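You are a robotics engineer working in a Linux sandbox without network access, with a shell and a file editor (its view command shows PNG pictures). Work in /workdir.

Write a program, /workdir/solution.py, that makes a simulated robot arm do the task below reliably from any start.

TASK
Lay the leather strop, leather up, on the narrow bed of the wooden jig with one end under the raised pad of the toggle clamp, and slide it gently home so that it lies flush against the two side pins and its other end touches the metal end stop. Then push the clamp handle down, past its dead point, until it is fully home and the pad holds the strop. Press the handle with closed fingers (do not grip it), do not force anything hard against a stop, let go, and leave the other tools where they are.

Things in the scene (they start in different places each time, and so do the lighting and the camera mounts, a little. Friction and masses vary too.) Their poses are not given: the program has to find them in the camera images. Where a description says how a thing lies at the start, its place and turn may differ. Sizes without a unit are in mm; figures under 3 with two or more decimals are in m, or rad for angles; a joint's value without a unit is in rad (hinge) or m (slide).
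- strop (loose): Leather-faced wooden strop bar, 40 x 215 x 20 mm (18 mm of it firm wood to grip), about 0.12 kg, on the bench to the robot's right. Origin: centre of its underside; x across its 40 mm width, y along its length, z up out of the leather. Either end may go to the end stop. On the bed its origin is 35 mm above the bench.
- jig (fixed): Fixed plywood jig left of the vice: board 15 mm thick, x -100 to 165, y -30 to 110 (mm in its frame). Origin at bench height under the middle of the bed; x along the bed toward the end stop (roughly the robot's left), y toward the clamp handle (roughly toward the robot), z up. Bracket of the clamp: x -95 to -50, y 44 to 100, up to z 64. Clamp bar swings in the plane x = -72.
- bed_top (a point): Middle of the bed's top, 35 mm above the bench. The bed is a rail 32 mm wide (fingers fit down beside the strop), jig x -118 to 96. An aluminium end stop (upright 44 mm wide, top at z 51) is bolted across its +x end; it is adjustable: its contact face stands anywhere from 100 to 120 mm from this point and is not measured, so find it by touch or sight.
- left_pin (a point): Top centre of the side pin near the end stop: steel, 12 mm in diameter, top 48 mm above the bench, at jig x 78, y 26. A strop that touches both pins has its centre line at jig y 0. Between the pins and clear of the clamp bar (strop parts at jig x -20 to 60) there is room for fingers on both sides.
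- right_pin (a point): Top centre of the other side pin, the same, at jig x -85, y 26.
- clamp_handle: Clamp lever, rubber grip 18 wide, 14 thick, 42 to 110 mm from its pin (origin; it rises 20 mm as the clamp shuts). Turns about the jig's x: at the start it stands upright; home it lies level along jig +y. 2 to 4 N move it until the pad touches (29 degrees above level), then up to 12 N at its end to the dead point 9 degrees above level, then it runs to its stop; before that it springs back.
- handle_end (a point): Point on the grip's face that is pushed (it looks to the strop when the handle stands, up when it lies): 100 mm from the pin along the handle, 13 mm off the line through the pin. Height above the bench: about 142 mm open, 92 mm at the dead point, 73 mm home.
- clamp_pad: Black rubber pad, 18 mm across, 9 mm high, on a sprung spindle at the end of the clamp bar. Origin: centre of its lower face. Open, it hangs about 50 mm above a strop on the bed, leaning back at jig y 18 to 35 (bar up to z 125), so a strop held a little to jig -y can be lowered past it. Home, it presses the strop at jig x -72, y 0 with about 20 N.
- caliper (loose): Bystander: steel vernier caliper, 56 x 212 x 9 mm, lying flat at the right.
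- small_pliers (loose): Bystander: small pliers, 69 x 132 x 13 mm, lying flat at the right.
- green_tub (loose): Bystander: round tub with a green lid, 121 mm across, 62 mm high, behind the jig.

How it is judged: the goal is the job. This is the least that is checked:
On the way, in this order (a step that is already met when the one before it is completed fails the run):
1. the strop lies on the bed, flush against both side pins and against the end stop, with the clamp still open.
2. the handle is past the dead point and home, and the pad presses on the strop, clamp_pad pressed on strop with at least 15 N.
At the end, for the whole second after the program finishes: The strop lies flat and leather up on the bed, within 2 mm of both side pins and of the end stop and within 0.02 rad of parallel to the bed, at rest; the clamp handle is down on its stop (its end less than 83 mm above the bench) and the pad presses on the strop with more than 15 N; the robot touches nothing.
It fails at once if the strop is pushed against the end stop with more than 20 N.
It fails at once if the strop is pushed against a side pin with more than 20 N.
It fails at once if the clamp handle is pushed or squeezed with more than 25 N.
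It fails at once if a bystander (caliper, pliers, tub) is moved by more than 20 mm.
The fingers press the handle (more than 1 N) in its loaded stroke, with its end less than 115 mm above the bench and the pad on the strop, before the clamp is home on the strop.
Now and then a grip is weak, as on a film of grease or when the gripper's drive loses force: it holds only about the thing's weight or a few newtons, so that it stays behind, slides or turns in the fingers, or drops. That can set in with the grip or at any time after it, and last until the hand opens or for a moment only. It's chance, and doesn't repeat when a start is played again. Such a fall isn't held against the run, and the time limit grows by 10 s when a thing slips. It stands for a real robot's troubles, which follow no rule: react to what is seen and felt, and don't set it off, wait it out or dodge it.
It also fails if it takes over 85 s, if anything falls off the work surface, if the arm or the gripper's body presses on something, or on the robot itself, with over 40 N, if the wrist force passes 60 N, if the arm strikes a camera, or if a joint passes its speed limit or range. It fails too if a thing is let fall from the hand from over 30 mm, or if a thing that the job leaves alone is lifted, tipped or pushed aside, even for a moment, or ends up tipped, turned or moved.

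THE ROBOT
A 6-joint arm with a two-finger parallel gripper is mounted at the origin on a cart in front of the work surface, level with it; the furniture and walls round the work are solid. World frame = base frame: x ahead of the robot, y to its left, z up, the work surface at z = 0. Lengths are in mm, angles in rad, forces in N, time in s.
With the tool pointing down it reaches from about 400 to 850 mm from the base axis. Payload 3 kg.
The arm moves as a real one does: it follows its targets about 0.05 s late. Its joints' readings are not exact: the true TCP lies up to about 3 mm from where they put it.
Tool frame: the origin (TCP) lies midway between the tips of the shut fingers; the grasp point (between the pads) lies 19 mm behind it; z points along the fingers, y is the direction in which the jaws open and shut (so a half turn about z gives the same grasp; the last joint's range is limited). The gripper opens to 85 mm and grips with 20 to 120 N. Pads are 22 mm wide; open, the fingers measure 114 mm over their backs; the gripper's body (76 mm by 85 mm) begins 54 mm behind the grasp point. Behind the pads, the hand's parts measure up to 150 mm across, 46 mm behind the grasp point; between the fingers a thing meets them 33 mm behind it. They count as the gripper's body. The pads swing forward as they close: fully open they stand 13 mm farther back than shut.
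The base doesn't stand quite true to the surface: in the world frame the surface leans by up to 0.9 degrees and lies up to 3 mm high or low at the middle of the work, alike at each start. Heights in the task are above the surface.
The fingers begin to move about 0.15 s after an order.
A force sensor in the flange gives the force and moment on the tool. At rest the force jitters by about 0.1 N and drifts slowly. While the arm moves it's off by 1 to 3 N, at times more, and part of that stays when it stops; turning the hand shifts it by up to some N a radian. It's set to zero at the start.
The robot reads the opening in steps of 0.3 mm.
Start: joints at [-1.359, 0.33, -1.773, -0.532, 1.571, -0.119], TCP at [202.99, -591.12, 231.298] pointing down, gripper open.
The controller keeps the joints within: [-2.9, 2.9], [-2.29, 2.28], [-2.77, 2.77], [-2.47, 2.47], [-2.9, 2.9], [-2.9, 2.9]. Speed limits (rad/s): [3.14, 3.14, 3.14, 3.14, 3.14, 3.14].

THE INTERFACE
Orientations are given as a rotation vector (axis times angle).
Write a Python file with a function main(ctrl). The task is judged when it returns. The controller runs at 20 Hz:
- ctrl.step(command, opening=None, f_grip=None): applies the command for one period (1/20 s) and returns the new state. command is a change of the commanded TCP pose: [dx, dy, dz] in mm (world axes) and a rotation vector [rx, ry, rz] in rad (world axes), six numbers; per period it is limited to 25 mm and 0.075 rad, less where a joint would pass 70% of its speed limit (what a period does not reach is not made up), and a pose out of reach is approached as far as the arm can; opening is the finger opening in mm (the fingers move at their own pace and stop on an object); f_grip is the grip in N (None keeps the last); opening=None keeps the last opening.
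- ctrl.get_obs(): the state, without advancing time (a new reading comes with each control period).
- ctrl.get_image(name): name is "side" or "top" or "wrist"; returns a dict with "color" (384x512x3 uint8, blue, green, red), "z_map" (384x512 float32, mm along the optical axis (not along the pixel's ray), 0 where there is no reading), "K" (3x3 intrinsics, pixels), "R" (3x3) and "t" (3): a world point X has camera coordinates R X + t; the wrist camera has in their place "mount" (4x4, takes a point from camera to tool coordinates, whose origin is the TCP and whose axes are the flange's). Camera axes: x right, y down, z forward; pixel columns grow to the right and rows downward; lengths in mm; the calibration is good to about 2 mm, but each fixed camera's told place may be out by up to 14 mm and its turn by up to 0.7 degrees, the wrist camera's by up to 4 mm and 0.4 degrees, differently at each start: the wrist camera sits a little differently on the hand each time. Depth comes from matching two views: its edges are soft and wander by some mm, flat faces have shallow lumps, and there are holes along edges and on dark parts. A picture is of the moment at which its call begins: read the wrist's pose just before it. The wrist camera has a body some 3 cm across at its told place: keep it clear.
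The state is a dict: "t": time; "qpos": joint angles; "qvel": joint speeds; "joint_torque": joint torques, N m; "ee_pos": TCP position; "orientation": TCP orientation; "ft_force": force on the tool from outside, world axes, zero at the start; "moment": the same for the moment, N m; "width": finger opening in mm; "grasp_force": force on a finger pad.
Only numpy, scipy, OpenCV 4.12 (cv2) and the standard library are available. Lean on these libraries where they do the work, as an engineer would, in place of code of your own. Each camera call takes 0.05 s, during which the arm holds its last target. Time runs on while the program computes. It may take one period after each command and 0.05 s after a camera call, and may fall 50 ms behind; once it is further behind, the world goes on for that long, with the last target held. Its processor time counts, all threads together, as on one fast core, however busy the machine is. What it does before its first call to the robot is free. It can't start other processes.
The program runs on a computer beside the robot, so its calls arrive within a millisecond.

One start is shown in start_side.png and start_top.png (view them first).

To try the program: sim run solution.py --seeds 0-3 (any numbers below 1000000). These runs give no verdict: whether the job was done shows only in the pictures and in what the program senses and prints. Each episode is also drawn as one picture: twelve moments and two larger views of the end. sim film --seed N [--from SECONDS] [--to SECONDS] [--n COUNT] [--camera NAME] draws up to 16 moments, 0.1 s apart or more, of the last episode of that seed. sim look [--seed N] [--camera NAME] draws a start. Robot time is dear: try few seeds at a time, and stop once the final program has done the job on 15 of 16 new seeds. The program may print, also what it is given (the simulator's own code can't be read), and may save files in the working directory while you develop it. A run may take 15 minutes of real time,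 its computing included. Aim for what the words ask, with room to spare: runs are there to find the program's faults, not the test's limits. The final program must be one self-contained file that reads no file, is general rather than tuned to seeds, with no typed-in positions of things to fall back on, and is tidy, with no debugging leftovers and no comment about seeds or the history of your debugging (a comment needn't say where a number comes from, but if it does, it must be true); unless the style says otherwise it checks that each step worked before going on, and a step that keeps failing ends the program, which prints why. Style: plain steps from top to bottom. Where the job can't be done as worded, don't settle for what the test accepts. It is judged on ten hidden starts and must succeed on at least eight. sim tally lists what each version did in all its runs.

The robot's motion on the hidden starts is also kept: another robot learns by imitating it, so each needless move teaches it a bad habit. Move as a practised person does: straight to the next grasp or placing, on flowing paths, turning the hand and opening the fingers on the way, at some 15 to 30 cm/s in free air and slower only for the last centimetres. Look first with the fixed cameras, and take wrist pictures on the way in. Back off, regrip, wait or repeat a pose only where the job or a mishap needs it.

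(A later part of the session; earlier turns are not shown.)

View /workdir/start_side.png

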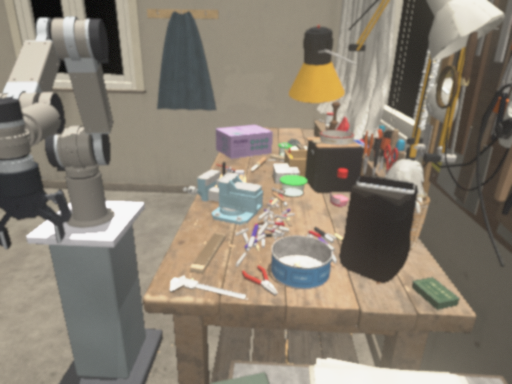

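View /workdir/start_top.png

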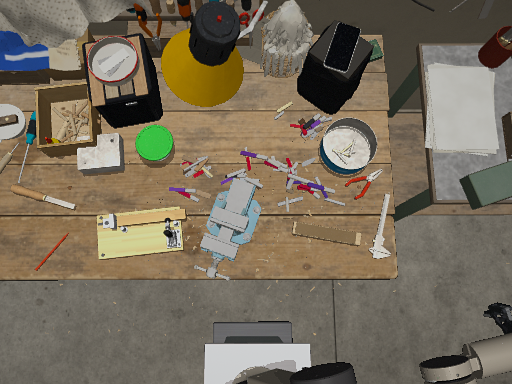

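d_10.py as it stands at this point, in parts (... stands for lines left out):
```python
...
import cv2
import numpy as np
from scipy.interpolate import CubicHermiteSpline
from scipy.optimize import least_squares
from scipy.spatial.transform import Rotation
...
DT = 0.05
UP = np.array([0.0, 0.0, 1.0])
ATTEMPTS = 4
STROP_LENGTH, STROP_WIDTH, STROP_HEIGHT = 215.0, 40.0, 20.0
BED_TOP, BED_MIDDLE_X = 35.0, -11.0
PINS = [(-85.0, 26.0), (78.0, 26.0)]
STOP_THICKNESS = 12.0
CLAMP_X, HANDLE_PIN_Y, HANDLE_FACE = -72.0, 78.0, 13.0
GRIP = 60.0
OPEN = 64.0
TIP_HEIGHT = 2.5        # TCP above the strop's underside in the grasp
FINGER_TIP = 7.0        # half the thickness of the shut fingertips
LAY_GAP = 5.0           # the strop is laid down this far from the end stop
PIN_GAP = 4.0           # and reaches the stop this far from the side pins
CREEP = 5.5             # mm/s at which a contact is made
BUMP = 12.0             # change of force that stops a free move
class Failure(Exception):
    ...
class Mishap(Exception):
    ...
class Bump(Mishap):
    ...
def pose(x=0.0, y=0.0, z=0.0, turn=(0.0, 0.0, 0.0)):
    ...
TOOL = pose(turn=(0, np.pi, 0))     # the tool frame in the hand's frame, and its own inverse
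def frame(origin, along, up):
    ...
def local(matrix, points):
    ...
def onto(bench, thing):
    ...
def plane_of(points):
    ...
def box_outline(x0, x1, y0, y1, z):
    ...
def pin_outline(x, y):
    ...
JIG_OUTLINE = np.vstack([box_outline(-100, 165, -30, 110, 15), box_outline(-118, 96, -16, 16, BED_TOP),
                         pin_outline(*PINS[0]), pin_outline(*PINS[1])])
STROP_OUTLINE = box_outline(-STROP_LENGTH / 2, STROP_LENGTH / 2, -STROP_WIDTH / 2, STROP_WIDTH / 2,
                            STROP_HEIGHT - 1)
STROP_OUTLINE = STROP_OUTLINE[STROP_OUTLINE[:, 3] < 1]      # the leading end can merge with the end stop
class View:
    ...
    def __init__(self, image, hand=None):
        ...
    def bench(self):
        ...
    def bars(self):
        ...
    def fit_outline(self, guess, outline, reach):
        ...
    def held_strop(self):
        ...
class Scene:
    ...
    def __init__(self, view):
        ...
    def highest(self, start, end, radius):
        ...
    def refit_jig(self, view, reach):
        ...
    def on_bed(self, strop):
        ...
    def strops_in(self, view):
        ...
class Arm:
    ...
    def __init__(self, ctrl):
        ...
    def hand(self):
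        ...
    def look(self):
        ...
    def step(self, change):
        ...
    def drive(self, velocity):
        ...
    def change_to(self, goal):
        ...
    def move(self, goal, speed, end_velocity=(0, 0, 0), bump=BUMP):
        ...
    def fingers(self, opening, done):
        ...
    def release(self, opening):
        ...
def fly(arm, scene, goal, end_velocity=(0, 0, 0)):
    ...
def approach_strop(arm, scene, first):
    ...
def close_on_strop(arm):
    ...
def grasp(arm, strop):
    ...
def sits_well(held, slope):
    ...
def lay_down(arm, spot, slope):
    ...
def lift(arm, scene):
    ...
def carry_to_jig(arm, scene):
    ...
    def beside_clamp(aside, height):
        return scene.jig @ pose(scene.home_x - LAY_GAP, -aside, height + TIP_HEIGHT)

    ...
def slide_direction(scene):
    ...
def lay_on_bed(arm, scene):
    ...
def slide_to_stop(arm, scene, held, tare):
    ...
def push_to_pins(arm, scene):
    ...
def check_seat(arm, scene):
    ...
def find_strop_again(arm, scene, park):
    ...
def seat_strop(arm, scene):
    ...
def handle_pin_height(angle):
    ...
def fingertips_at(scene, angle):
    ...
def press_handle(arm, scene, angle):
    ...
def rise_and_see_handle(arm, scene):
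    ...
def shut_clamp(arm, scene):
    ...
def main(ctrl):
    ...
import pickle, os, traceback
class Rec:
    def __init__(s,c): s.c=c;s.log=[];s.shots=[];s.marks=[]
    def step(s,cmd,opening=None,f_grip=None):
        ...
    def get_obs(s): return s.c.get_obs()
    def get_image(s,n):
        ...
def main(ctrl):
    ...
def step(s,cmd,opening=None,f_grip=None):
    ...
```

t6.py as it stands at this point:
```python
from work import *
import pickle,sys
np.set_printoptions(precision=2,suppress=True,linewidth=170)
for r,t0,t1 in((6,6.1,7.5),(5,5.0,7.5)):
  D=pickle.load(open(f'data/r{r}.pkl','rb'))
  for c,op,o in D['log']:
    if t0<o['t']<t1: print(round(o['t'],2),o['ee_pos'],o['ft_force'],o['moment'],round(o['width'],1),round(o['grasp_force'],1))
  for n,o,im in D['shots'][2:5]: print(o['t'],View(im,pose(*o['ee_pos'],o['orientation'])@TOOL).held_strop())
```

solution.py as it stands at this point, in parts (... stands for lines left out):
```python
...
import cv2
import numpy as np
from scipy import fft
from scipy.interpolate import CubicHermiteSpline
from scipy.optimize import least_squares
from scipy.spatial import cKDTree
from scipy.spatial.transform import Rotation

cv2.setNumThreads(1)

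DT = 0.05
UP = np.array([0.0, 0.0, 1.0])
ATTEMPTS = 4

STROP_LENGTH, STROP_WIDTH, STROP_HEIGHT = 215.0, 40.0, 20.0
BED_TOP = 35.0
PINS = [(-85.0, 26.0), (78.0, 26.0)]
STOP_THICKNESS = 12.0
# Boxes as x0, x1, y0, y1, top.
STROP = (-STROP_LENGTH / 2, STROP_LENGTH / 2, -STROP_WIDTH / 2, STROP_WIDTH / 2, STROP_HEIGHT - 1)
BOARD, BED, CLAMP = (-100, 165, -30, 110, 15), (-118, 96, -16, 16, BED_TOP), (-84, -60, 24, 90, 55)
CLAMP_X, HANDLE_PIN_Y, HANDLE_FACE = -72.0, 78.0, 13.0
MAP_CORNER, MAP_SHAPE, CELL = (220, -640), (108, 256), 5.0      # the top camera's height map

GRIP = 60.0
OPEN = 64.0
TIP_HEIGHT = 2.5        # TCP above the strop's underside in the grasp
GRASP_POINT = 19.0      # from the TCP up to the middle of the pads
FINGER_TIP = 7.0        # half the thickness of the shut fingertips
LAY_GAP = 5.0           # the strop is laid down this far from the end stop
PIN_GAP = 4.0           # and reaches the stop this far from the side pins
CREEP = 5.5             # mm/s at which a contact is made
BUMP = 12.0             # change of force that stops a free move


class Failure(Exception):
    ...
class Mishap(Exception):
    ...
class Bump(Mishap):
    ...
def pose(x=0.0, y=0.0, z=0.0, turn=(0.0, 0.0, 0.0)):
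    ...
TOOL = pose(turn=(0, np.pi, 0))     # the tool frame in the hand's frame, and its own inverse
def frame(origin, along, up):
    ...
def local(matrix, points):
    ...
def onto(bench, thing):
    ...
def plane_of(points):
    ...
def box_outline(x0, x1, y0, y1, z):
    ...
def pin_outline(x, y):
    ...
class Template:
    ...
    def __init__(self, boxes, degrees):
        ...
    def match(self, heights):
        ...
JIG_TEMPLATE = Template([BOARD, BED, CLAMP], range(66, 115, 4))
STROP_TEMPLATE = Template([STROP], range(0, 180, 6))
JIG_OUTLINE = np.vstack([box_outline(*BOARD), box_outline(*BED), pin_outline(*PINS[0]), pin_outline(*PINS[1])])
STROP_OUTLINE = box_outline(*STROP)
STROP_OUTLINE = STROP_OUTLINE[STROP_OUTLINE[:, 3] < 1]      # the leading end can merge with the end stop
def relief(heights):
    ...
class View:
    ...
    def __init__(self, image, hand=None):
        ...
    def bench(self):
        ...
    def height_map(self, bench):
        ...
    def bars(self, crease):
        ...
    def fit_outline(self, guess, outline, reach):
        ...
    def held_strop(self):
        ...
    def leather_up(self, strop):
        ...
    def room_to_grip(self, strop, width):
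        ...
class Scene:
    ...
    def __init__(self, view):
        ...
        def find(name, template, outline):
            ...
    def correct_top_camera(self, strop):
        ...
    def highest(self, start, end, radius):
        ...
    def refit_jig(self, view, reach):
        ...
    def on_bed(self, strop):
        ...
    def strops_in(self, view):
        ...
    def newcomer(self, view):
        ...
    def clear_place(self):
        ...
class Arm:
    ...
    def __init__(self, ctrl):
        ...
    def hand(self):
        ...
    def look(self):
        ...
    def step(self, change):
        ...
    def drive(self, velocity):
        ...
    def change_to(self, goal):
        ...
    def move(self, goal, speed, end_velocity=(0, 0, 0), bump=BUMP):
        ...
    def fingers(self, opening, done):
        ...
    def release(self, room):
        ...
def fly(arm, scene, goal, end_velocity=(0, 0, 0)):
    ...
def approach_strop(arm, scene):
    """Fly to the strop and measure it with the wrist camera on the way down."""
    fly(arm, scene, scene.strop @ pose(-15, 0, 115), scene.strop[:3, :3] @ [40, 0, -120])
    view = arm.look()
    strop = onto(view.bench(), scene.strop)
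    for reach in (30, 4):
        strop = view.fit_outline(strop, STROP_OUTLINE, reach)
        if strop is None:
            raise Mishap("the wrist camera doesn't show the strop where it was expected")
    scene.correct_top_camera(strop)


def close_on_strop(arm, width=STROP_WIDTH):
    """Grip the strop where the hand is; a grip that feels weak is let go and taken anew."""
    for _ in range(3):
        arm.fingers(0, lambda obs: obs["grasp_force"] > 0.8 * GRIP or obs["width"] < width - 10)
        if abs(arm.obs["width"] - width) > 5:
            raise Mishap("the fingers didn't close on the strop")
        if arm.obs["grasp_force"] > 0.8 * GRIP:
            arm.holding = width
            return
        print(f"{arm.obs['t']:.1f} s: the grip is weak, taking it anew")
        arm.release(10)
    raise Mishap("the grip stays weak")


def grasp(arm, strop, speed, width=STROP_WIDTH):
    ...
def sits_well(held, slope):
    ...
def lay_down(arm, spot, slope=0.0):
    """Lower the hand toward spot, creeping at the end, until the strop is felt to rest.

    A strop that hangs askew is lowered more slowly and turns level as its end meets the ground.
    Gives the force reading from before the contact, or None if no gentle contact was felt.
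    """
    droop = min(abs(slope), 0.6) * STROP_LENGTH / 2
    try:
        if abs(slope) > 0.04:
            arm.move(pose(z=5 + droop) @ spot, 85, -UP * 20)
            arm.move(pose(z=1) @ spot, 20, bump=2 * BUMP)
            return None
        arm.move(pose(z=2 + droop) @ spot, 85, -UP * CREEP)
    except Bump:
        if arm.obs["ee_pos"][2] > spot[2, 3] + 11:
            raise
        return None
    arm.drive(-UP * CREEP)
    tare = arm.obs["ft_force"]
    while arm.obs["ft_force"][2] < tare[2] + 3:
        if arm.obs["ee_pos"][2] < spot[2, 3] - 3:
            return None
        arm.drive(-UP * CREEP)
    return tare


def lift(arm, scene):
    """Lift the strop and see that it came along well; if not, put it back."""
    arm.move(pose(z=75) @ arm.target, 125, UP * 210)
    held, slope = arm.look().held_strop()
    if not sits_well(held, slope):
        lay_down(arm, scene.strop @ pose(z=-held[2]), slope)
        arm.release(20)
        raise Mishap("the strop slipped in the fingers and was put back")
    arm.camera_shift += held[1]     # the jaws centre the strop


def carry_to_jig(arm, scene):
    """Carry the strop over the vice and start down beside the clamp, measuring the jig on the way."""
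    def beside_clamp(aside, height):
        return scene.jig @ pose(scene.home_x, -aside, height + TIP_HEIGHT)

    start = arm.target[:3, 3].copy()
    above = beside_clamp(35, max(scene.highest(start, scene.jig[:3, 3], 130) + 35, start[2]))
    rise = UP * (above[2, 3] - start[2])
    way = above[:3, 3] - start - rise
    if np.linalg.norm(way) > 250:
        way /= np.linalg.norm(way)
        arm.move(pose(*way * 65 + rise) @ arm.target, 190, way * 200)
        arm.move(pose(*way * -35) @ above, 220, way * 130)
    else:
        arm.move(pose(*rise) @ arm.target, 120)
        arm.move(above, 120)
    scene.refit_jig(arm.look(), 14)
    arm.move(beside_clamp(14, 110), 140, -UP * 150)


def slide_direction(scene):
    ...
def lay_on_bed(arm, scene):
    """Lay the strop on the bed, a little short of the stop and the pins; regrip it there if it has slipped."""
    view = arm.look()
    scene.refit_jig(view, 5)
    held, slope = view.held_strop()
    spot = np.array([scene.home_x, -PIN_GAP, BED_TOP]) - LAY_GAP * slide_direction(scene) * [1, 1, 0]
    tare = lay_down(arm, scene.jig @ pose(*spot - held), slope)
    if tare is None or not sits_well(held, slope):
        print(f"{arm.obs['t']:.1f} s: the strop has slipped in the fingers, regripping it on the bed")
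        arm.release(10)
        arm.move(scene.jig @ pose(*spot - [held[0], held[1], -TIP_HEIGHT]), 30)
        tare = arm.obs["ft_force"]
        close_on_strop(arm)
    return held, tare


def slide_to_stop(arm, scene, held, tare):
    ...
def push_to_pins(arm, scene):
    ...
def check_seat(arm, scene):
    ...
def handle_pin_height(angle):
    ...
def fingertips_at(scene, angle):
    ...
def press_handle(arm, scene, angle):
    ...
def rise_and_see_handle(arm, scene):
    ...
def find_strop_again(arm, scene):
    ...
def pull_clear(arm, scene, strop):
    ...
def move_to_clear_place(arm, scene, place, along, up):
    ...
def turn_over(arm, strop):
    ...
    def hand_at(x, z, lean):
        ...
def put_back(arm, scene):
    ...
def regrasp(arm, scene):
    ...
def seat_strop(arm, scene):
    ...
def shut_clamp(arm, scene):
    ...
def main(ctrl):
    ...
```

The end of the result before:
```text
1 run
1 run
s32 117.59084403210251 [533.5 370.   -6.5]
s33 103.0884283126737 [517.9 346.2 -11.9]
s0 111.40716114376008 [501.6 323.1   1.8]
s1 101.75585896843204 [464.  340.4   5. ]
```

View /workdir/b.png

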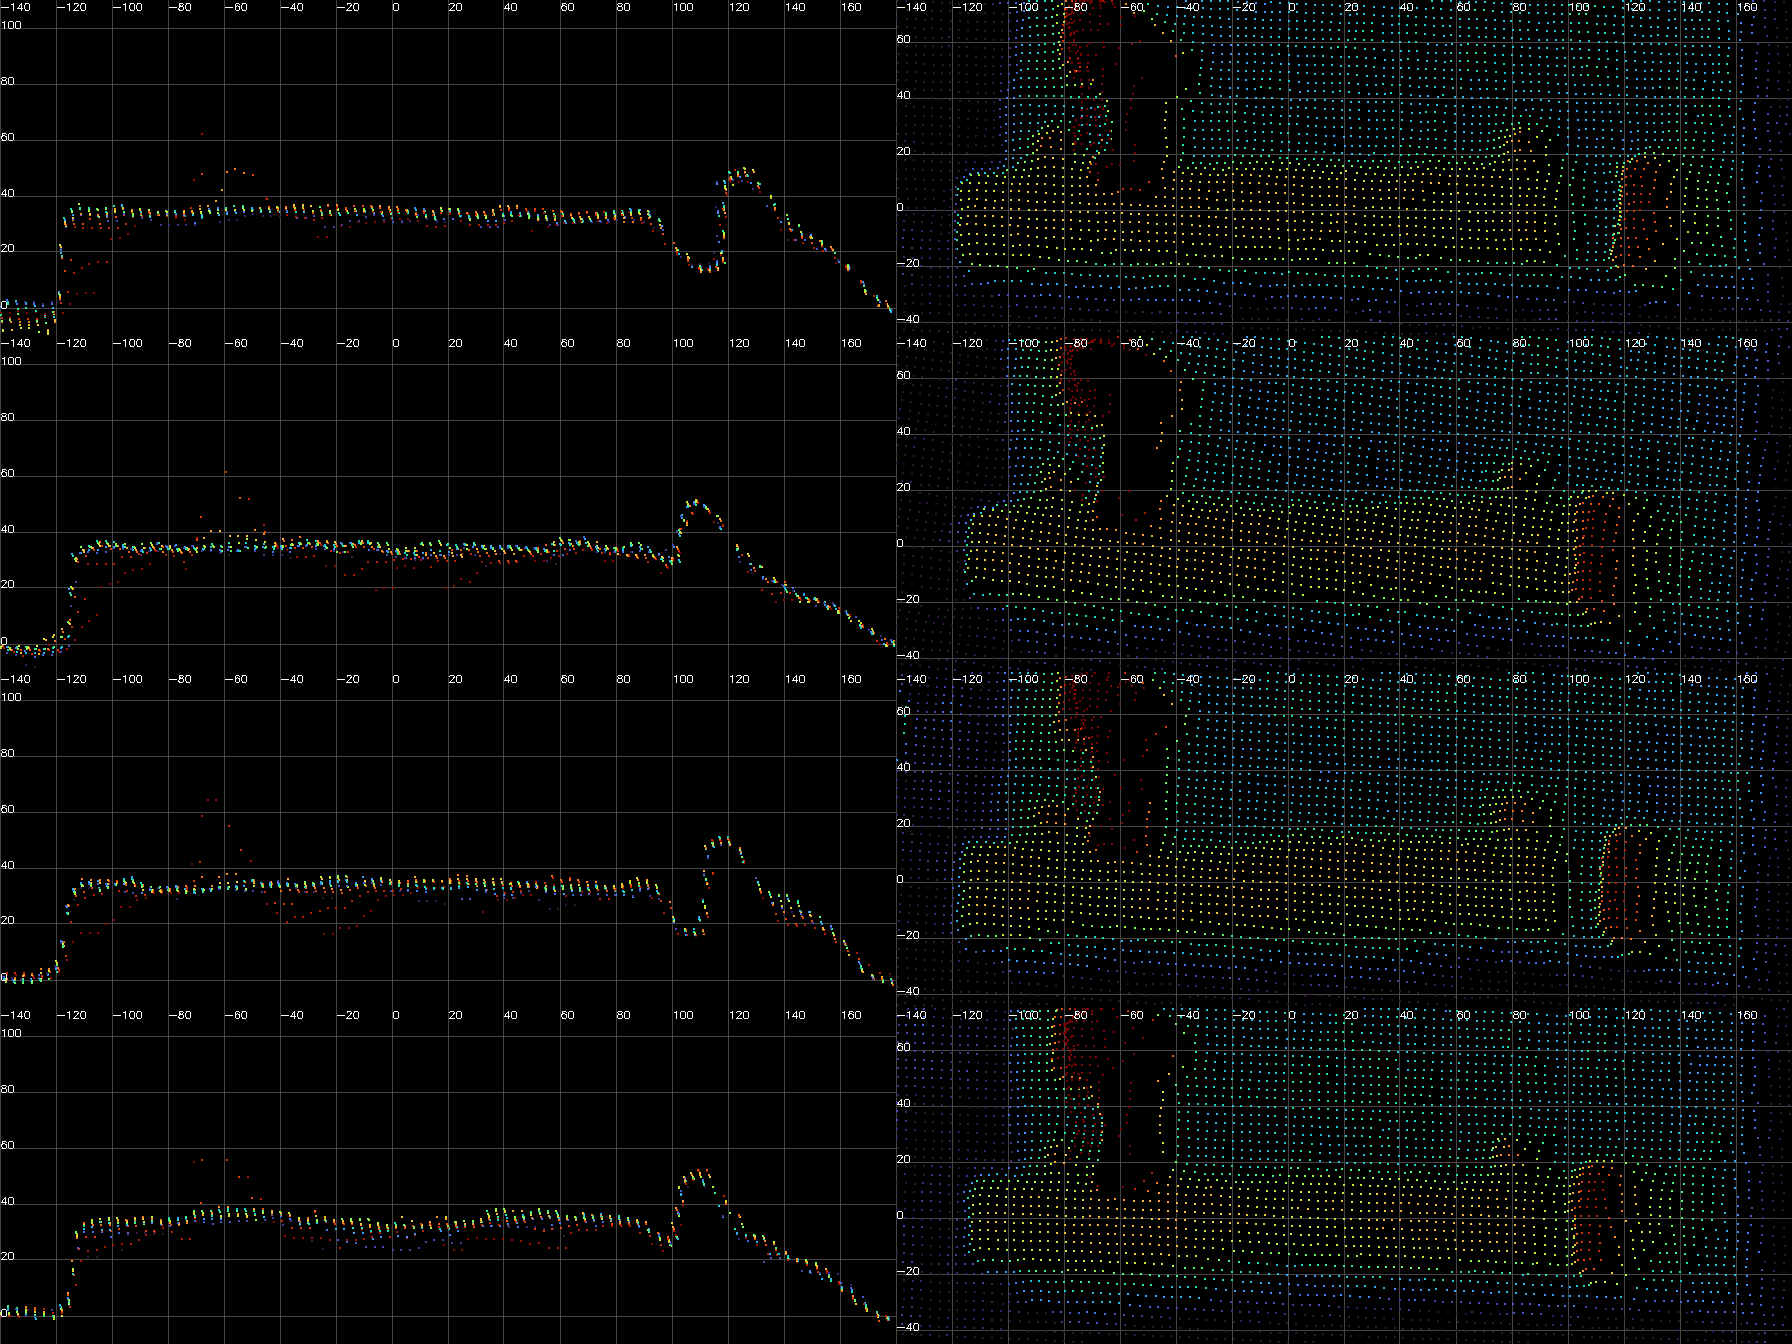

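```bash
cd /workdir; sim film --seed 210 --from 14 --to 25 --n 16 --camera wrist
```

View /workdir/pics/part_4_210.png

```text
picture: /workdir/pics/part_4_210.png
```

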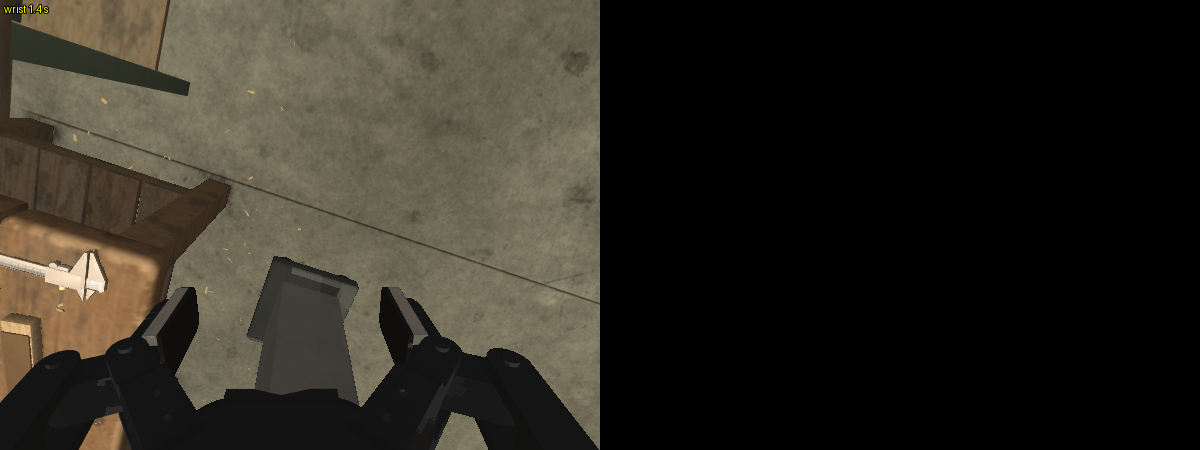

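```bash
cd /workdir; cat work.py dev.py > d.py; sim run d.py --seeds 210 | grep -v '^        [psh]'; python3 - <<'E'
import pickle,numpy as np,glob
np.set_printoptions(precision=2,suppress=True,linewidth=170)
n=len(glob.glob('/workdir/data/r*.pkl'))-1
D=pickle.load(open(f'/workdir/data/r{n}.pkl','rb'))
for c,op,o in D['log']:
    if 7.8<o['t']<9.3 or 15.7<o['t']<16.6: print(round(o['t'],2),o['ee_pos'],o['ft_force'],o['moment'],round(o['width'],1),round(o['grasp_force'],1))
E
```

```text
seed 210: ran (29.25 s)
  peaks (forces smoothed over 0.04 s; joint_speed as a share of its limit): {'wrist_N': 34.14, 'joint_speed': 0.26}
  printed:
       jig 8.6 (array([517.93, 346.18, -11.88]), np.float64(91.9))
       strop 4.2 (array([ 480.4 , -233.66,   -0.13]), np.float64(97.0))
      strop [ 478.8  -208.59    1.58] [-1.6  25.07  1.71]
      held 4.3 [ 1.9   2.58 -3.31] 0.001
      jig [ 0.44 -3.97  6.95] 0.15
      jig [ 1.22 -0.37  0.29] 0.11
    8.7 s: the strop has slipped in the fingers, regripping it on the bed
    12.2 s: the end stop wasn't felt
    13.6 s: the side pins weren't felt
      found [513.09 379.17  40.48] [ 0.01 -0.07  1.  ] 40.0 [ 1.04  0.19 -0.  ]
      leather True place [ 448.8  -208.59    1.77] [588.2  -63.73  47.04] 0.99
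      room (0, 0)
      held 16.55 [ 2.03 -0.   -2.2 ] 0.002
      jig [-0.96  0.46 -0.03] -0.06
      jig [ 0.7  -0.42  0.05] 0.01
      touch 19.55 [ 0.34 -0.1   0.18] [ 0.27 -0.78  6.12]
      held 19.55 [ 2.2   0.27 -2.16] -0.001
      stop 20.85 to_go 1.79 [-7.05 -1.7   8.98]
      pins 21.6 to_go 0.26 [-1.22 -3.86  0.1 ]
      jig [0.18 0.05 0.04] -0.15
    gaps seen to the end stop and the side pins: [ 0.2 -0.4 -0.5] mm
    handle seen at -2.3 degrees above level
    done: the strop is clamped
    log 28 t 27.95
seed 210 drawn, picture: /workdir/pics/film_82_210.png
1 run
7.9 [536.46 370.14 109.37] [-0.17 -0.66  0.36] [ 0.02  0.01 -0.03] 38.4 60.5
7.95 [536.83 370.33 103.91] [-0.28  0.39 -1.2 ] [ 0.03 -0.01  0.01] 38.4 60.5
8.0 [536.43 370.11  96.71] [ 0.44 -1.6  -0.85] [ 0.02 -0.02 -0.02] 38.4 60.5
8.05 [535.89 369.82  89.72] [ 0.19 -0.02 -1.52] [0.02 0.   0.01] 38.4 60.5
8.1 [535.38 369.55  83.3 ] [ 0.31 -1.22 -2.48] [-0.    0.01 -0.03] 38.4 60.5
8.15 [534.83 369.25  77.33] [-0.58 -0.8  -0.94] [ 0.03 -0.02 -0.01] 38.4 60.5
8.2 [534.21 368.92  71.75] [-0.31 -1.53 -1.94] [ 0.02 -0.01 -0.02] 38.4 60.5
8.25 [533.51 368.54  66.53] [-0.75 -0.68 -1.2 ] [ 0.04 -0.04 -0.01] 38.4 60.5
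8.3 [532.63 368.07  61.56] [ 0.03 -0.07 -0.57] [ 0.05 -0.04 -0.02] 38.4 60.5
8.35 [531.67 367.56  56.92] [ 0.11  0.52 -1.49] [ 0.04 -0.02  0.01] 38.4 60.5
8.4 [530.74 367.06  52.75] [-1.44 -0.06 -1.2 ] [ 0.03 -0.01 -0.  ] 38.4 60.5
8.45 [530.05 366.7   49.3 ] [ 0.11 -1.6   3.92] [ 0.5  -0.15 -0.11] 38.7 61.1
8.5 [529.78 366.67  46.86] [ 1.83 -1.12  5.63] [ 0.62 -0.2  -0.16] 38.7 61.4
8.55 [529.15 366.43  44.36] [ 0.69 -0.32  5.07] [ 0.72 -0.14 -0.14] 38.7 61.3
8.6 [529.4  366.51  43.33] [-2.6  -6.27 27.81] [-0.44  0.63 -0.03] 38.7 64.0
8.65 [529.83 366.76  43.39] [ 1.76 -2.96 23.04] [ 0.29 -0.34 -0.08] 38.7 63.2
8.7 [529.82 366.75  43.31] [ 0.69 -3.27 33.  ] [ 0.25 -0.1  -0.03] 38.7 64.4
8.75 [529.83 366.76  43.28] [-0.07 -4.23 35.54] [ 0.08  0.07 -0.03] 38.7 64.8
8.8 [529.83 366.76  43.28] [-0.03 -4.14 35.6 ] [ 0.09  0.08 -0.02] 38.7 64.7
8.85 [528.87 366.28  42.16] [-0.39 -0.38  0.67] [ 0.   -0.01 -0.02] 44.3 0.0
8.9 [528.54 366.1   41.77] [ 0.59 -0.67  0.55] [ 0.01 -0.03 -0.03] 48.4 0.0
8.95 [528.41 366.03  41.62] [-0.19 -0.7   0.05] [ 0.02 -0.01 -0.01] 48.7 0.0
9.0 [528.4  366.03  41.62] [-0.14 -0.65  0.35] [ 0.01 -0.01 -0.02] 48.7 0.0
9.05 [528.22 365.94  41.04] [-0.49 -0.33  0.31] [0.01 0.   0.01] 48.7 0.0
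9.1 [527.89 365.75  39.29] [ 0.24 -0.48 -0.46] [ 0.    0.01 -0.03] 48.7 0.0
9.15 [528.29 365.88  38.18] [0.1  0.14 0.35] [ 0.04 -0.01 -0.01] 48.7 0.0
9.2 [528.28 365.2   36.72] [ 0.15 -1.11 -0.81] [-0.03  0.01 -0.03] 48.7 0.0
9.25 [528.21 364.53  35.79] [ 0.48 -0.8   0.36] [ 0.02 -0.03 -0.04] 48.7 0.0
15.75 [512.81 378.09  42.58] [ 0.32 -0.29  0.68] [-0.02 -0.03 -0.01] 53.0 0.0
15.8 [512.81 378.09  42.58] [ 0.04 -0.01  0.95] [-0.01 -0.04 -0.  ] 53.0 0.0
15.85 [512.81 378.09  42.58] [-0.04 -0.15  0.63] [-0.02 -0.03  0.  ] 47.1 0.0
15.9 [512.85 378.11  42.62] [ 0.96 -1.51  6.31] [-0.16 -0.13  0.11] 39.9 4.9
15.95 [513.06 378.24  42.9 ] [-0.6  -0.7   5.85] [-0.06  0.06 -0.08] 38.7 61.7
16.0 [513.05 378.24  42.9 ] [-0.2  -0.68  5.85] [-0.07  0.03 -0.09] 38.7 61.7
16.05 [513.05 378.24  42.9 ] [-0.22 -0.66  5.76] [-0.07  0.03 -0.09] 38.7 61.7
16.1 [513.11 378.27  43.47] [ 0.7  -0.03 -2.55] [-0.02 -0.07 -0.01] 38.7 61.0
16.15 [512.89 378.15  45.93] [-0.03 -0.4  -3.31] [-0.06 -0.1   0.05] 38.7 60.9
16.2 [512.74 378.06  50.33] [ 1.7  -0.97 -3.22] [-0.01 -0.43  0.15] 38.7 60.9
16.25 [512.71 378.06  56.24] [ 0.17 -1.72 -2.26] [-0.1  -0.01 -0.01] 38.7 60.9
16.3 [512.62 378.01  62.99] [-0.55 -0.81 -1.49] [-0.07 -0.02  0.01] 38.7 60.9
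16.35 [512.33 377.85  70.14] [-0.04 -1.04 -1.98] [-0.07 -0.01 -0.03] 38.7 60.9
16.4 [511.99 377.67  77.85] [-0.93 -0.78 -3.15] [-0.11  0.03  0.02] 38.7 60.9
16.45 [512.09 377.72  86.64] [-0.86 -0.38 -1.46] [-0.07 -0.02  0.01] 38.7 60.9
16.5 [512.19 377.78  96.04] [ 0.33 -1.77 -2.69] [-0.08 -0.01 -0.02] 38.7 60.9
16.55 [512.32 377.83 105.9 ] [ 3.71 -1.02 -4.36] [ 0.03 -0.73  0.2 ] 38.7 61.9
```

```bash
cd /workdir; python3 - <<'E'
s=open('solution.py').read()
def rep(a,b):
    global s
    assert s.count(a)==1,a
    s=s.replace(a,b)
rep("ATTEMPTS = 4","ATTEMPTS = 6")
rep("LAY_GAP = 5.0 ","LAY_GAP = 6.5 ")
rep("pose(scene.home_x, -aside, height + TIP_HEIGHT)","pose(scene.home_x - LAY_GAP, -aside, height + TIP_HEIGHT)")
rep("for reach in (30, 4)","for reach in (40, 4)")
rep("scene.refit_jig(arm.look(), 14)","scene.refit_jig(arm.look(), 20)")
rep('''    """Lower the hand toward spot, creeping at the end, until the strop is felt to rest.
''','''    """Lower the hand toward spot, the last part straight down and creeping, until the strop is felt to rest.
''')
rep('''        arm.move(pose(z=2 + droop) @ spot, 85, -UP * CREEP)
''','''        if arm.target[2, 3] > spot[2, 3] + 45:
            arm.move(pose(z=28 + droop) @ spot, 120, -UP * 90)
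        arm.move(pose(z=2 + droop) @ spot, 48, -UP * CREEP)
''')
rep('''        arm.release(10)
        arm.move(scene.jig @ pose(*spot - [held[0], held[1], -TIP_HEIGHT]), 30)
''','''        arm.release(10)
        arm.move(scene.jig @ pose(*spot - [held[0], held[1], -TIP_HEIGHT]), 30)
        if abs(arm.look().held_strop()[1]) > 0.025:
            raise Mishap("the strop doesn't lie flat on the bed")
''')
open('solution.py','w').write(s)
E
cat > t16.py <<'E'
from solution import *
import pickle,glob
np.set_printoptions(precision=1,suppress=True,linewidth=200)
V=lambda n,o,im:View(im,pose(*o['ee_pos'],o['orientation'])@TOOL if n=='wrist' else None)
for r in range(3,29):
  if r==21: continue
  D=pickle.load(open(f'data/r{r}.pkl','rb'));sc=Scene(V(*D['shots'][0]));v=V(*D['shots'][1]);res=[]
  def fit(g,R):
    for reach in(R,4): g=v.fit_outline(g,STROP_OUTLINE,reach)
    return g
  s=fit(onto(v.bench(),sc.strop),30)
  e=max(np.abs(local(s,fit(s@pose(a,b),40)[:3,3])).max() for a,b in((0,0),(31,0),(-31,0),(0,31),(0,-31),(22,22),(-22,22)))
  sc.correct_top_camera(s);ej=None
  if D['shots'][3][1]['width']<45 and D['shots'][3][0]=='wrist':
    v=V(*D['shots'][3]);g=onto(v.bench(),sc.jig);j=v.fit_outline(g,JIG_OUTLINE,14)
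    ej=max(np.abs(local(j,v.fit_outline(j@pose(a,b),JIG_OUTLINE,20)[:3,3])).max() for a,b in((0,0),(15,0),(-15,0),(0,15),(0,-15))).round(1)
  print((r,round(float(e),1),ej and float(ej)),end=' ')
E
python3 t16.py; echo; sim run solution.py --seeds 209-210 | grep -v printed
```

```text

seed 209: ran (19.4 s)
  peaks (forces smoothed over 0.04 s; joint_speed as a share of its limit): {'wrist_N': 10.06, 'joint_speed': 0.38}
    gaps seen to the end stop and the side pins: [ 0.2 -0.6 -0.7] mm
    handle seen at -2.4 degrees above level
    done: the strop is clamped
seed 210: ran (19.1 s)
  peaks (forces smoothed over 0.04 s; joint_speed as a share of its limit): {'wrist_N': 9.55, 'joint_speed': 0.26}
    gaps seen to the end stop and the side pins: [ 0.1 -0.4 -0.7] mm
    handle seen at -2.3 degrees above level
    done: the strop is clamped
seed 209 drawn, picture: /workdir/pics/film_84_209.png
seed 210 drawn, picture: /workdir/pics/film_84_210.png
2 run
Traceback (most recent call last):
ValueError: not enough values to unpack (expected 2, got 0)

During handling of the above exception, another exception occurred:

Traceback (most recent call last):
  File "/workdir/t16.py", line 12, in <module>
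    e=max(np.abs(local(s,fit(s@pose(a,b),40)[:3,3])).max() for a,b in((0,0),(31,0),(-31,0),(0,31),(0,-31),(22,22),(-22,22)))
  File "/workdir/t16.py", line 12, in <genexpr>
    e=max(np.abs(local(s,fit(s@pose(a,b),40)[:3,3])).max() for a,b in((0,0),(31,0),(-31,0),(0,31),(0,-31),(22,22),(-22,22)))
                         ~~~^^^^^^^^^^^^^^^^
  File "/workdir/t16.py", line 9, in fit
    for reach in(R,4): g=v.fit_outline(g,STROP_OUTLINE,reach)
                         ~~~~~~~~~~~~~^^^^^^^^^^^^^^^^^^^^^^^
  File "/workdir/solution.py", line 224, in fit_outline
    pixels = local(np.linalg.inv(guess) @ self.camera, probes) @ self.K.T
                   ~~~~~~~~~~~~~^^^^^^^
numpy.linalg.LinAlgError: 0-dimensional array given. Array must be at least two-dimensional
```

```bash
cd /workdir; python3 - <<'E'
s=open('solution.py').read()
a=s.index("    strop = onto(view.bench(), scene.strop)\n");b=s.index("\n\ndef close_on_strop")
s=s[:a]+'''    guess = onto(view.bench(), scene.strop)
    for aside in (0, -20, 20):
        rough = view.fit_outline(guess @ pose(y=aside), STROP_OUTLINE, 40)
        strop = None if rough is None else view.fit_outline(rough, STROP_OUTLINE, 4)
        if strop is not None:
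            scene.correct_top_camera(strop)
            return
    raise Mishap("the wrist camera doesn't show the strop where it was expected")
'''+s[b:]
open('solution.py','w').write(s)
t=open('t16.py').read()
t=t.replace('''    for reach in(R,4): g=v.fit_outline(g,STROP_OUTLINE,reach)
    return g''','''    for a in(0,-20,20):
        r=v.fit_outline(g@pose(y=a),STROP_OUTLINE,R);r=None if r is None else v.fit_outline(r,STROP_OUTLINE,4)
        if r is not None:return r''')
open('t16.py','w').write(t)
E
python3 t16.py
```

```text
(3, 0.1, 0.3) (4, 0.1, 0.5) (5, 0.2, 0.6) (6, 0.1, 0.3) (7, 0.2, None) (8, 0.1, None) (9, 0.2, None) (10, 0.1, None) (11, 0.1, None) (12, 0.2, 0.3) (13, 0.2, None) (14, 0.1, None) (15, 0.2, None) (16, 0.1, None) (17, 0.2, None) (18, 0.2, None) (19, 0.1, None) (20, 0.2, 0.3) (22, 0.4, 0.2) (23, 0.2, 0.2) (24, 0.1, 0.1) (25, 0.2, 0.3) (26, 0.1, 0.4) (27, 0.1, 0.4) (28, 0.2, 0.2)
```

```bash
cd /workdir; python3 - <<'E'
s=open('solution.py').read()
def rep(a,b):
    global s
    assert s.count(a)==1,a
    s=s.replace(a,b)
rep("spot[2, 3] + 45:","spot[2, 3] + 60:")
rep('''        lay_down(arm, scene.strop @ pose(z=-held[2]), slope)
''','''        arm.move(pose(z=20) @ arm.target, 100)
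        lay_down(arm, scene.strop @ pose(z=-held[2]), slope)
''')
open('solution.py','w').write(s)
E
sim run solution.py --seeds 300-307 | grep -v 'drawn\|printed'
```

```text
seed 300: ran (19.25 s)
  peaks (forces smoothed over 0.04 s; joint_speed as a share of its limit): {'wrist_N': 20.47, 'joint_speed': 0.36}
    gaps seen to the end stop and the side pins: [-0.1 -0.4 -0.4] mm
    handle seen at -3.1 degrees above level
    done: the strop is clamped
seed 301: ran (19.55 s)
  peaks (forces smoothed over 0.04 s; joint_speed as a share of its limit): {'wrist_N': 17.01, 'joint_speed': 0.25}
    gaps seen to the end stop and the side pins: [ 0.6 -0.7 -0.9] mm
    handle seen at -2.1 degrees above level
    done: the strop is clamped
seed 302: ran (18.95 s)
  peaks (forces smoothed over 0.04 s; joint_speed as a share of its limit): {'wrist_N': 18.45, 'joint_speed': 0.39}
    gaps seen to the end stop and the side pins: [ 0.1 -0.3 -0.2] mm
    handle seen at -2.7 degrees above level
    done: the strop is clamped
seed 303: ran (19.6 s)
  peaks (forces smoothed over 0.04 s; joint_speed as a share of its limit): {'wrist_N': 9.44, 'joint_speed': 0.28}
    gaps seen to the end stop and the side pins: [-0.  -0.4 -0.7] mm
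    handle seen at -2.7 degrees above level
    done: the strop is clamped
seed 304: ran (19.85 s)
  peaks (forces smoothed over 0.04 s; joint_speed as a share of its limit): {'wrist_N': 19.62, 'joint_speed': 0.23}
    gaps seen to the end stop and the side pins: [ 0.4 -0.6 -1. ] mm
    handle seen at -2.9 degrees above level
    done: the strop is clamped
seed 305: ran (18.7 s)
  peaks (forces smoothed over 0.04 s; joint_speed as a share of its limit): {'wrist_N': 8.57, 'joint_speed': 0.34}
    gaps seen to the end stop and the side pins: [-0.8 -0.6 -0.3] mm
    handle seen at -2.2 degrees above level
    done: the strop is clamped
seed 306: ran (18.95 s)
  peaks (forces smoothed over 0.04 s; joint_speed as a share of its limit): {'wrist_N': 10.84, 'joint_speed': 0.3}
    gaps seen to the end stop and the side pins: [ 0.1 -0.4 -0.4] mm
    handle seen at -3.1 degrees above level
    done: the strop is clamped
seed 307: ran (19.7 s)
  peaks (forces smoothed over 0.04 s; joint_speed as a share of its limit): {'wrist_N': 15.89, 'joint_speed': 0.34}
    gaps seen to the end stop and the side pins: [ 0.5 -0.3 -0.3] mm
    handle seen at -2.7 degrees above level
    done: the strop is clamped
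8 run
```

```bash
cd /workdir; cat solution.py dev.py > d.py; for s in 300 304; do sim run d.py --seeds $s | grep 'peaks\|log'; done; cat > t17.py <<'E'
import pickle,numpy as np,glob,sys
np.set_printoptions(precision=2,suppress=True,linewidth=170)
n=len(glob.glob('/workdir/data/r*.pkl'))
for k in range(n-int(sys.argv[1]),n):
  D=pickle.load(open(f'/workdir/data/r{k}.pkl','rb'));L=D['log'];print(k)
  F=np.array([np.linalg.norm(o['ft_force']) for c,op,o in L]);i=F.argmax()
  for c,op,o in L[max(i-36,0):i+12:2]: print(round(o['t'],2),c[:3],o['ee_pos'],o['ft_force'],(o['qpos'][1:4]*1000).round(2),round(o['width'],1))
E
python3 t17.py 2
```

```text
  peaks (forces smoothed over 0.04 s; joint_speed as a share of its limit): {'wrist_N': 20.47, 'joint_speed': 0.36}
    log 29 t 17.95
  peaks (forces smoothed over 0.04 s; joint_speed as a share of its limit): {'wrist_N': 19.62, 'joint_speed': 0.23}
    log 30 t 18.55
29
8.7 [-0.   -0.   -0.28] [497.37 341.38  40.3 ] [-0.28 -0.12 -0.73] [  694.55 -1990.46 -1097.74] 38.4
8.8 [-0.   -0.   -0.28] [497.36 341.37  39.81] [-0.46 -0.45 -0.51] [  695.89 -1990.52 -1099.22] 38.4
8.9 [-0.   -0.   -0.28] [497.32 341.35  39.25] [-0.3  -0.75 -0.71] [  697.36 -1990.58 -1100.67] 38.4
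9.0 [-0.   -0.   -0.28] [497.3  341.34  38.68] [-1.02 -1.03 -1.09] [  698.86 -1990.6  -1102.14] 38.4
9.1 [-0.   -0.   -0.28] [497.28 341.33  38.1 ] [-0.87 -0.82 -0.31] [  700.37 -1990.6  -1103.6 ] 38.4
9.2 [-0.   -0.   -0.28] [497.36 341.37  37.7 ] [-1.39 -1.93  4.34] [  701.74 -1990.58 -1105.38] 38.4
9.3 [-0.21  0.3   0.  ] [497.49 341.44  37.69] [-1.21 -1.49  6.38] [  702.17 -1990.57 -1106.43] 38.4
9.4 [-0.21  0.3   0.  ] [497.18 341.9   37.69] [ 0.79 -2.44  4.51] [  702.17 -1990.56 -1106.43] 38.4
9.5 [-0.21  0.3   0.  ] [496.65 342.68  37.69] [ 0.28 -1.85  4.57] [  702.17 -1990.56 -1106.43] 38.4
9.6 [-0.21  0.3   0.  ] [496.15 343.4   37.69] [ 0.53 -2.09  4.91] [  702.17 -1990.56 -1106.43] 38.4
9.7 [-0.21  0.3   0.  ] [495.68 344.07  37.69] [ 0.94 -1.95  4.15] [  702.17 -1990.56 -1106.43] 38.4
9.8 [-0.21  0.3   0.  ] [495.24 344.71  37.69] [ 0.56 -1.94  3.41] [  702.17 -1990.56 -1106.43] 38.4
9.9 [-0.21  0.3   0.  ] [494.8  345.33  37.69] [-0.31 -2.44  3.85] [  702.17 -1990.56 -1106.43] 38.4
10.0 [-0.21  0.3   0.  ] [494.38 345.95  37.69] [ 0.22 -2.98  3.78] [  702.17 -1990.56 -1106.43] 38.4
10.1 [-0.21  0.3   0.  ] [493.95 346.55  37.69] [ 0.95 -1.94  3.75] [  702.17 -1990.56 -1106.43] 38.4
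10.2 [-0.21  0.3   0.  ] [493.52 347.16  37.69] [ 0.56 -2.35  4.33] [  702.17 -1990.56 -1106.43] 38.4
10.3 [-0.22  0.31  0.  ] [493.23 347.61  37.63] [ 2.05 -4.52 15.05] [  702.36 -1990.48 -1106.57] 38.4
10.4 [-0.22  0.31  0.  ] [492.94 348.01  37.63] [ 3.22 -9.06 15.58] [  702.36 -1990.49 -1106.57] 38.4
10.5 [0. 0. 0.] [492.9  348.05  37.62] [  2.65 -13.2   16.85] [  702.36 -1990.5  -1106.55] 38.4
10.6 [0. 0. 0.] [492.9  348.05  37.62] [  2.41 -13.15  16.91] [  702.36 -1990.5  -1106.55] 38.4
10.7 [-0.66  0.29  0.01] [492.01 348.7   36.93] [-0.16 -0.68  1.41] [  703.34 -1990.67 -1106.38] 43.4
10.8 [-0.66  0.29  0.01] [490.   349.19  35.97] [ 0.56 -0.49  0.24] [  703.34 -1993.33 -1106.39] 43.4
10.9 [-0.66  0.29  0.01] [488.06 349.52  34.99] [ 0.44 -1.04 -0.1 ] [  703.34 -1996.04 -1106.39] 43.4
11.0 [-0.26  0.12  0.  ] [487.24 349.92  34.83] [-0.03 -1.39  0.43] [  703.34 -1997.89 -1108.61] 43.4
30
9.7 [-0.   -0.   -0.28] [516.48 387.6   35.45] [-0.93  0.62 -0.6 ] [  767.55 -1835.5  -1017.84] 38.7
9.8 [-0.   -0.   -0.28] [516.54 387.64  35.03] [-2.04 -0.25  3.22] [  768.79 -1835.47 -1019.42] 38.7
9.9 [-0.21  0.27  0.  ] [516.57 387.83  35.02] [-0.53 -0.71  4.58] [  769.16 -1835.46 -1020.39] 38.7
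10.0 [-0.21  0.27  0.  ] [516.03 388.56  35.02] [ 0.07 -0.63  4.45] [  769.16 -1835.46 -1020.39] 38.7
10.1 [-0.21  0.27  0.  ] [515.57 389.16  35.02] [ 0.1  -0.64  4.42] [  769.16 -1835.46 -1020.39] 38.7
10.2 [-0.21  0.27  0.  ] [515.15 389.72  35.02] [ 0.3  -1.07  3.97] [  769.16 -1835.46 -1020.39] 38.7
10.3 [-0.21  0.27  0.  ] [514.75 390.25  35.02] [-0.08 -1.    4.58] [  769.16 -1835.46 -1020.39] 38.7
10.4 [-0.21  0.27  0.  ] [514.34 390.79  35.02] [ 0.06 -1.52  3.7 ] [  769.16 -1835.46 -1020.38] 38.7
10.5 [-0.21  0.27  0.  ] [513.93 391.32  35.02] [ 0.   -1.37  4.  ] [  769.16 -1835.46 -1020.39] 38.7
10.6 [-0.21  0.27  0.  ] [513.52 391.86  35.02] [ 0.27 -1.41  3.96] [  769.16 -1835.46 -1020.38] 38.7
10.7 [-0.21  0.27  0.  ] [513.11 392.41  35.02] [ 0.3  -1.73  4.01] [  769.16 -1835.46 -1020.38] 38.7
10.8 [-0.21  0.27  0.  ] [512.69 392.95  35.02] [-0.05 -1.76  3.85] [  769.16 -1835.46 -1020.38] 38.7
10.9 [-0.21  0.27  0.  ] [512.36 393.43  34.97] [ 0.67 -3.33 14.13] [  769.33 -1835.38 -1020.52] 38.7
11.0 [-0.21  0.27  0.  ] [512.04 393.83  34.97] [ 1.51 -2.99 13.77] [  769.33 -1835.38 -1020.52] 38.7
11.1 [-0.21  0.27  0.  ] [511.65 394.35  34.97] [ 0.68 -3.01 13.77] [  769.33 -1835.38 -1020.52] 38.7
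11.2 [-0.21  0.27  0.  ] [511.23 394.89  34.97] [ 1.42 -2.59 13.99] [  769.33 -1835.38 -1020.52] 38.7
11.3 [-0.21  0.27  0.  ] [510.84 395.38  34.97] [ 2.27 -5.66 14.17] [  769.33 -1835.38 -1020.52] 38.7
11.4 [-0.21  0.27  0.  ] [510.8  395.42  34.96] [  3.1  -10.07  15.07] [  769.33 -1835.39 -1020.51] 38.7
11.5 [0. 0. 0.] [510.8  395.42  34.96] [  2.68 -11.56  15.7 ] [  769.33 -1835.39 -1020.51] 38.7
11.6 [0. 0. 0.] [510.19 395.68  34.35] [-1.22  0.76 -0.23] [  770.08 -1835.62 -1020.33] 43.1
11.7 [-0.69  0.2   0.01] [508.67 396.29  33.6 ] [ 0.11 -0.46  0.37] [  770.33 -1837.15 -1020.34] 43.7
11.8 [-0.28  0.08  0.  ] [506.51 396.43  32.33] [ 0.54  0.3  -0.25] [  770.34 -1840.4  -1020.33] 43.7
11.9 [-0.28  0.08  0.  ] [505.74 396.5   31.93] [-0.21 -0.58 -0.47] [  770.34 -1841.77 -1020.9 ] 43.7
12.0 [-0.28  0.08  0.  ] [505.48 396.73  31.99] [-0.09 -0.8   0.16] [  770.33 -1842.93 -1023.13] 43.7
```

```bash
cd /workdir; python3 - <<'E'
s=open('solution.py').read()
a='''        arm.drive(-UP * CREEP)
    return tare
'''
assert s.count(a)==1
s=s.replace(a,'''        arm.drive(-UP * CREEP)
    arm.drive(UP * (arm.obs["ee_pos"][2] - arm.target[2, 3]) / DT)      # stop pressing
    arm.velocity = np.zeros(3)
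    return tare
''')
open('solution.py','w').write(s)
E
cat solution.py dev.py > d.py; for s in 300 304; do sim run d.py --seeds $s | grep -v 'drawn\|printed'; done; python3 t17.py 2 | awk 'NR%2==0'
```

```text
seed 300: ran (19.45 s)
  peaks (forces smoothed over 0.04 s; joint_speed as a share of its limit): {'wrist_N': 16.54, 'joint_speed': 0.36}
    gaps seen to the end stop and the side pins: [ 0.  -0.6 -0.5] mm
    handle seen at -3.1 degrees above level
    done: the strop is clamped
    log 31 t 18.15
1 run
seed 304: ran (20.05 s)
  peaks (forces smoothed over 0.04 s; joint_speed as a share of its limit): {'wrist_N': 14.8, 'joint_speed': 0.23}
    gaps seen to the end stop and the side pins: [ 0.1 -0.3 -0.9] mm
    handle seen at -2.8 degrees above level
    done: the strop is clamped
    log 32 t 18.75
1 run
8.85 [-0.   -0.   -0.28] [497.34 341.36  39.53] [-0.48 -0.53 -0.31] [  696.62 -1990.56 -1099.95] 38.4
9.05 [-0.   -0.   -0.28] [497.29 341.34  38.39] [-0.61 -0.97 -0.74] [  699.61 -1990.6  -1102.87] 38.4
9.25 [0.   0.   0.95] [497.44 341.41  37.7 ] [-0.67 -1.56  3.47] [  701.96 -1990.58 -1105.99] 38.4
9.45 [-0.21  0.3   0.  ] [497.11 341.9   37.71] [-0.3  -1.18  2.21] [  701.96 -1990.58 -1105.99] 38.4
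9.65 [-0.21  0.3   0.  ] [496.07 343.4   37.7 ] [ 0.02 -1.54  2.12] [  701.96 -1990.58 -1105.98] 38.4
9.85 [-0.21  0.3   0.  ] [495.17 344.7   37.7 ] [-0.64 -1.5   1.12] [  701.96 -1990.58 -1105.99] 38.4
10.05 [-0.21  0.3   0.  ] [494.33 345.8   37.66] [ 1.13 -3.62 10.08] [  701.91 -1990.51 -1105.53] 38.4
10.25 [-0.21  0.3   0.  ] [493.56 346.89  37.66] [ 1.51 -3.44 10.19] [  701.91 -1990.51 -1105.53] 38.4
10.45 [-0.22  0.31  0.  ] [492.75 348.03  37.65] [ 2.71 -7.26 10.88] [  701.91 -1990.52 -1105.53] 38.4
10.65 [0. 0. 0.] [492.71 348.06  37.65] [  1.75 -12.09  12.58] [  701.91 -1990.53 -1105.51] 38.4
10.85 [-0.66  0.29  0.01] [489.86 349.06  36.55] [ 0.51 -1.52 -0.67] [  701.31 -1993.54 -1103.95] 43.4
11.05 [-0.26  0.12  0.  ] [487.41 349.99  36.95] [ 0.49 -0.76 -0.57] [  697.97 -1997.93 -1103.96] 43.4
32
9.8 [-0.   -0.   -0.28] [516.81 387.94  41.01] [-1.35  0.12 -0.02] [  754.74 -1834.4  -1004.3 ] 38.1
10.0 [-0.21  0.27  0.  ] [516.92 388.01  40.55] [-1.41  0.14  2.54] [  756.18 -1834.38 -1006.32] 38.1
10.2 [-0.21  0.27  0.  ] [515.96 389.3   40.55] [-0.23 -0.68  1.85] [  756.18 -1834.38 -1006.33] 38.1
10.4 [-0.21  0.27  0.  ] [515.16 390.35  40.55] [-0.28 -1.11  1.7 ] [  756.18 -1834.38 -1006.33] 38.1
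10.6 [-0.21  0.27  0.  ] [514.37 391.39  40.55] [-0.01 -1.04  2.08] [  756.19 -1834.38 -1006.33] 38.1
10.8 [-0.21  0.27  0.  ] [513.55 392.46  40.55] [-0.3  -1.43  2.11] [  756.18 -1834.38 -1006.33] 38.1
11.0 [-0.21  0.27  0.  ] [512.8  393.33  40.49] [ 1.14 -2.27 10.06] [  756.14 -1834.31 -1005.83] 38.1
11.2 [-0.21  0.27  0.  ] [511.98 394.39  40.49] [ 1.06 -1.87 10.31] [  756.14 -1834.31 -1005.82] 38.1
11.4 [-0.21  0.27  0.  ] [511.23 395.35  40.49] [ 1.89 -5.72 10.51] [  756.13 -1834.32 -1005.82] 38.1
11.6 [0. 0. 0.] [511.2  395.38  40.49] [ 2.02 -9.27 11.49] [  756.13 -1834.32 -1005.81] 38.1
11.8 [-0.69  0.2   0.01] [508.09 396.07  39.04] [ 0.8  -0.01 -0.24] [  755.6  -1837.95 -1004.22] 43.1
12.0 [-0.28  0.08  0.  ] [506.55 396.54  39.69] [-0.25 -0.77 -0.33] [  752.55 -1841.27 -1004.23] 43.1
```

```bash
cd /workdir; sim run solution.py --seeds 400-407 | grep -v 'drawn\|printed'
```

```text
seed 400: ran (19.75 s)
  peaks (forces smoothed over 0.04 s; joint_speed as a share of its limit): {'wrist_N': 12.96, 'joint_speed': 0.28}
    gaps seen to the end stop and the side pins: [ 0.2 -0.6 -0.8] mm
    handle seen at -2.5 degrees above level
    done: the strop is clamped
seed 401: ran (19.65 s)
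  peaks (forces smoothed over 0.04 s; joint_speed as a share of its limit): {'wrist_N': 8.95, 'joint_speed': 0.31}
    gaps seen to the end stop and the side pins: [ 0.  -0.7 -0.7] mm
    handle seen at -2.4 degrees above level
    done: the strop is clamped
seed 402: ran (19.55 s)
  peaks (forces smoothed over 0.04 s; joint_speed as a share of its limit): {'wrist_N': 14.29, 'joint_speed': 0.34}
    gaps seen to the end stop and the side pins: [ 0.7 -0.5 -0.4] mm
    handle seen at -2.5 degrees above level
    done: the strop is clamped
seed 403: ran (19.85 s)
  peaks (forces smoothed over 0.04 s; joint_speed as a share of its limit): {'wrist_N': 15.49, 'joint_speed': 0.25}
    gaps seen to the end stop and the side pins: [ 0.2 -0.5 -0.5] mm
    handle seen at -3.0 degrees above level
    done: the strop is clamped
seed 404: ran (19.75 s)
  peaks (forces smoothed over 0.04 s; joint_speed as a share of its limit): {'wrist_N': 15.35, 'joint_speed': 0.31}
    gaps seen to the end stop and the side pins: [ 0.3 -0.7 -0.9] mm
    handle seen at -3.2 degrees above level
    done: the strop is clamped
seed 405: ran (19.2 s)
  peaks (forces smoothed over 0.04 s; joint_speed as a share of its limit): {'wrist_N': 14.57, 'joint_speed': 0.35}
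    gaps seen to the end stop and the side pins: [-0.8 -0.5 -0.5] mm
    handle seen at -2.6 degrees above level
    done: the strop is clamped
seed 406: ran (19.3 s)
  peaks (forces smoothed over 0.04 s; joint_speed as a share of its limit): {'wrist_N': 14.13, 'joint_speed': 0.3}
    gaps seen to the end stop and the side pins: [-0.6 -0.4 -0.4] mm
    handle seen at -2.7 degrees above level
    done: the strop is clamped
seed 407: ran (19.45 s)
  peaks (forces smoothed over 0.04 s; joint_speed as a share of its limit): {'wrist_N': 10.85, 'joint_speed': 0.33}
    gaps seen to the end stop and the side pins: [-0.1 -0.8 -0.9] mm
    handle seen at -2.9 degrees above level
    done: the strop is clamped
8 run
```

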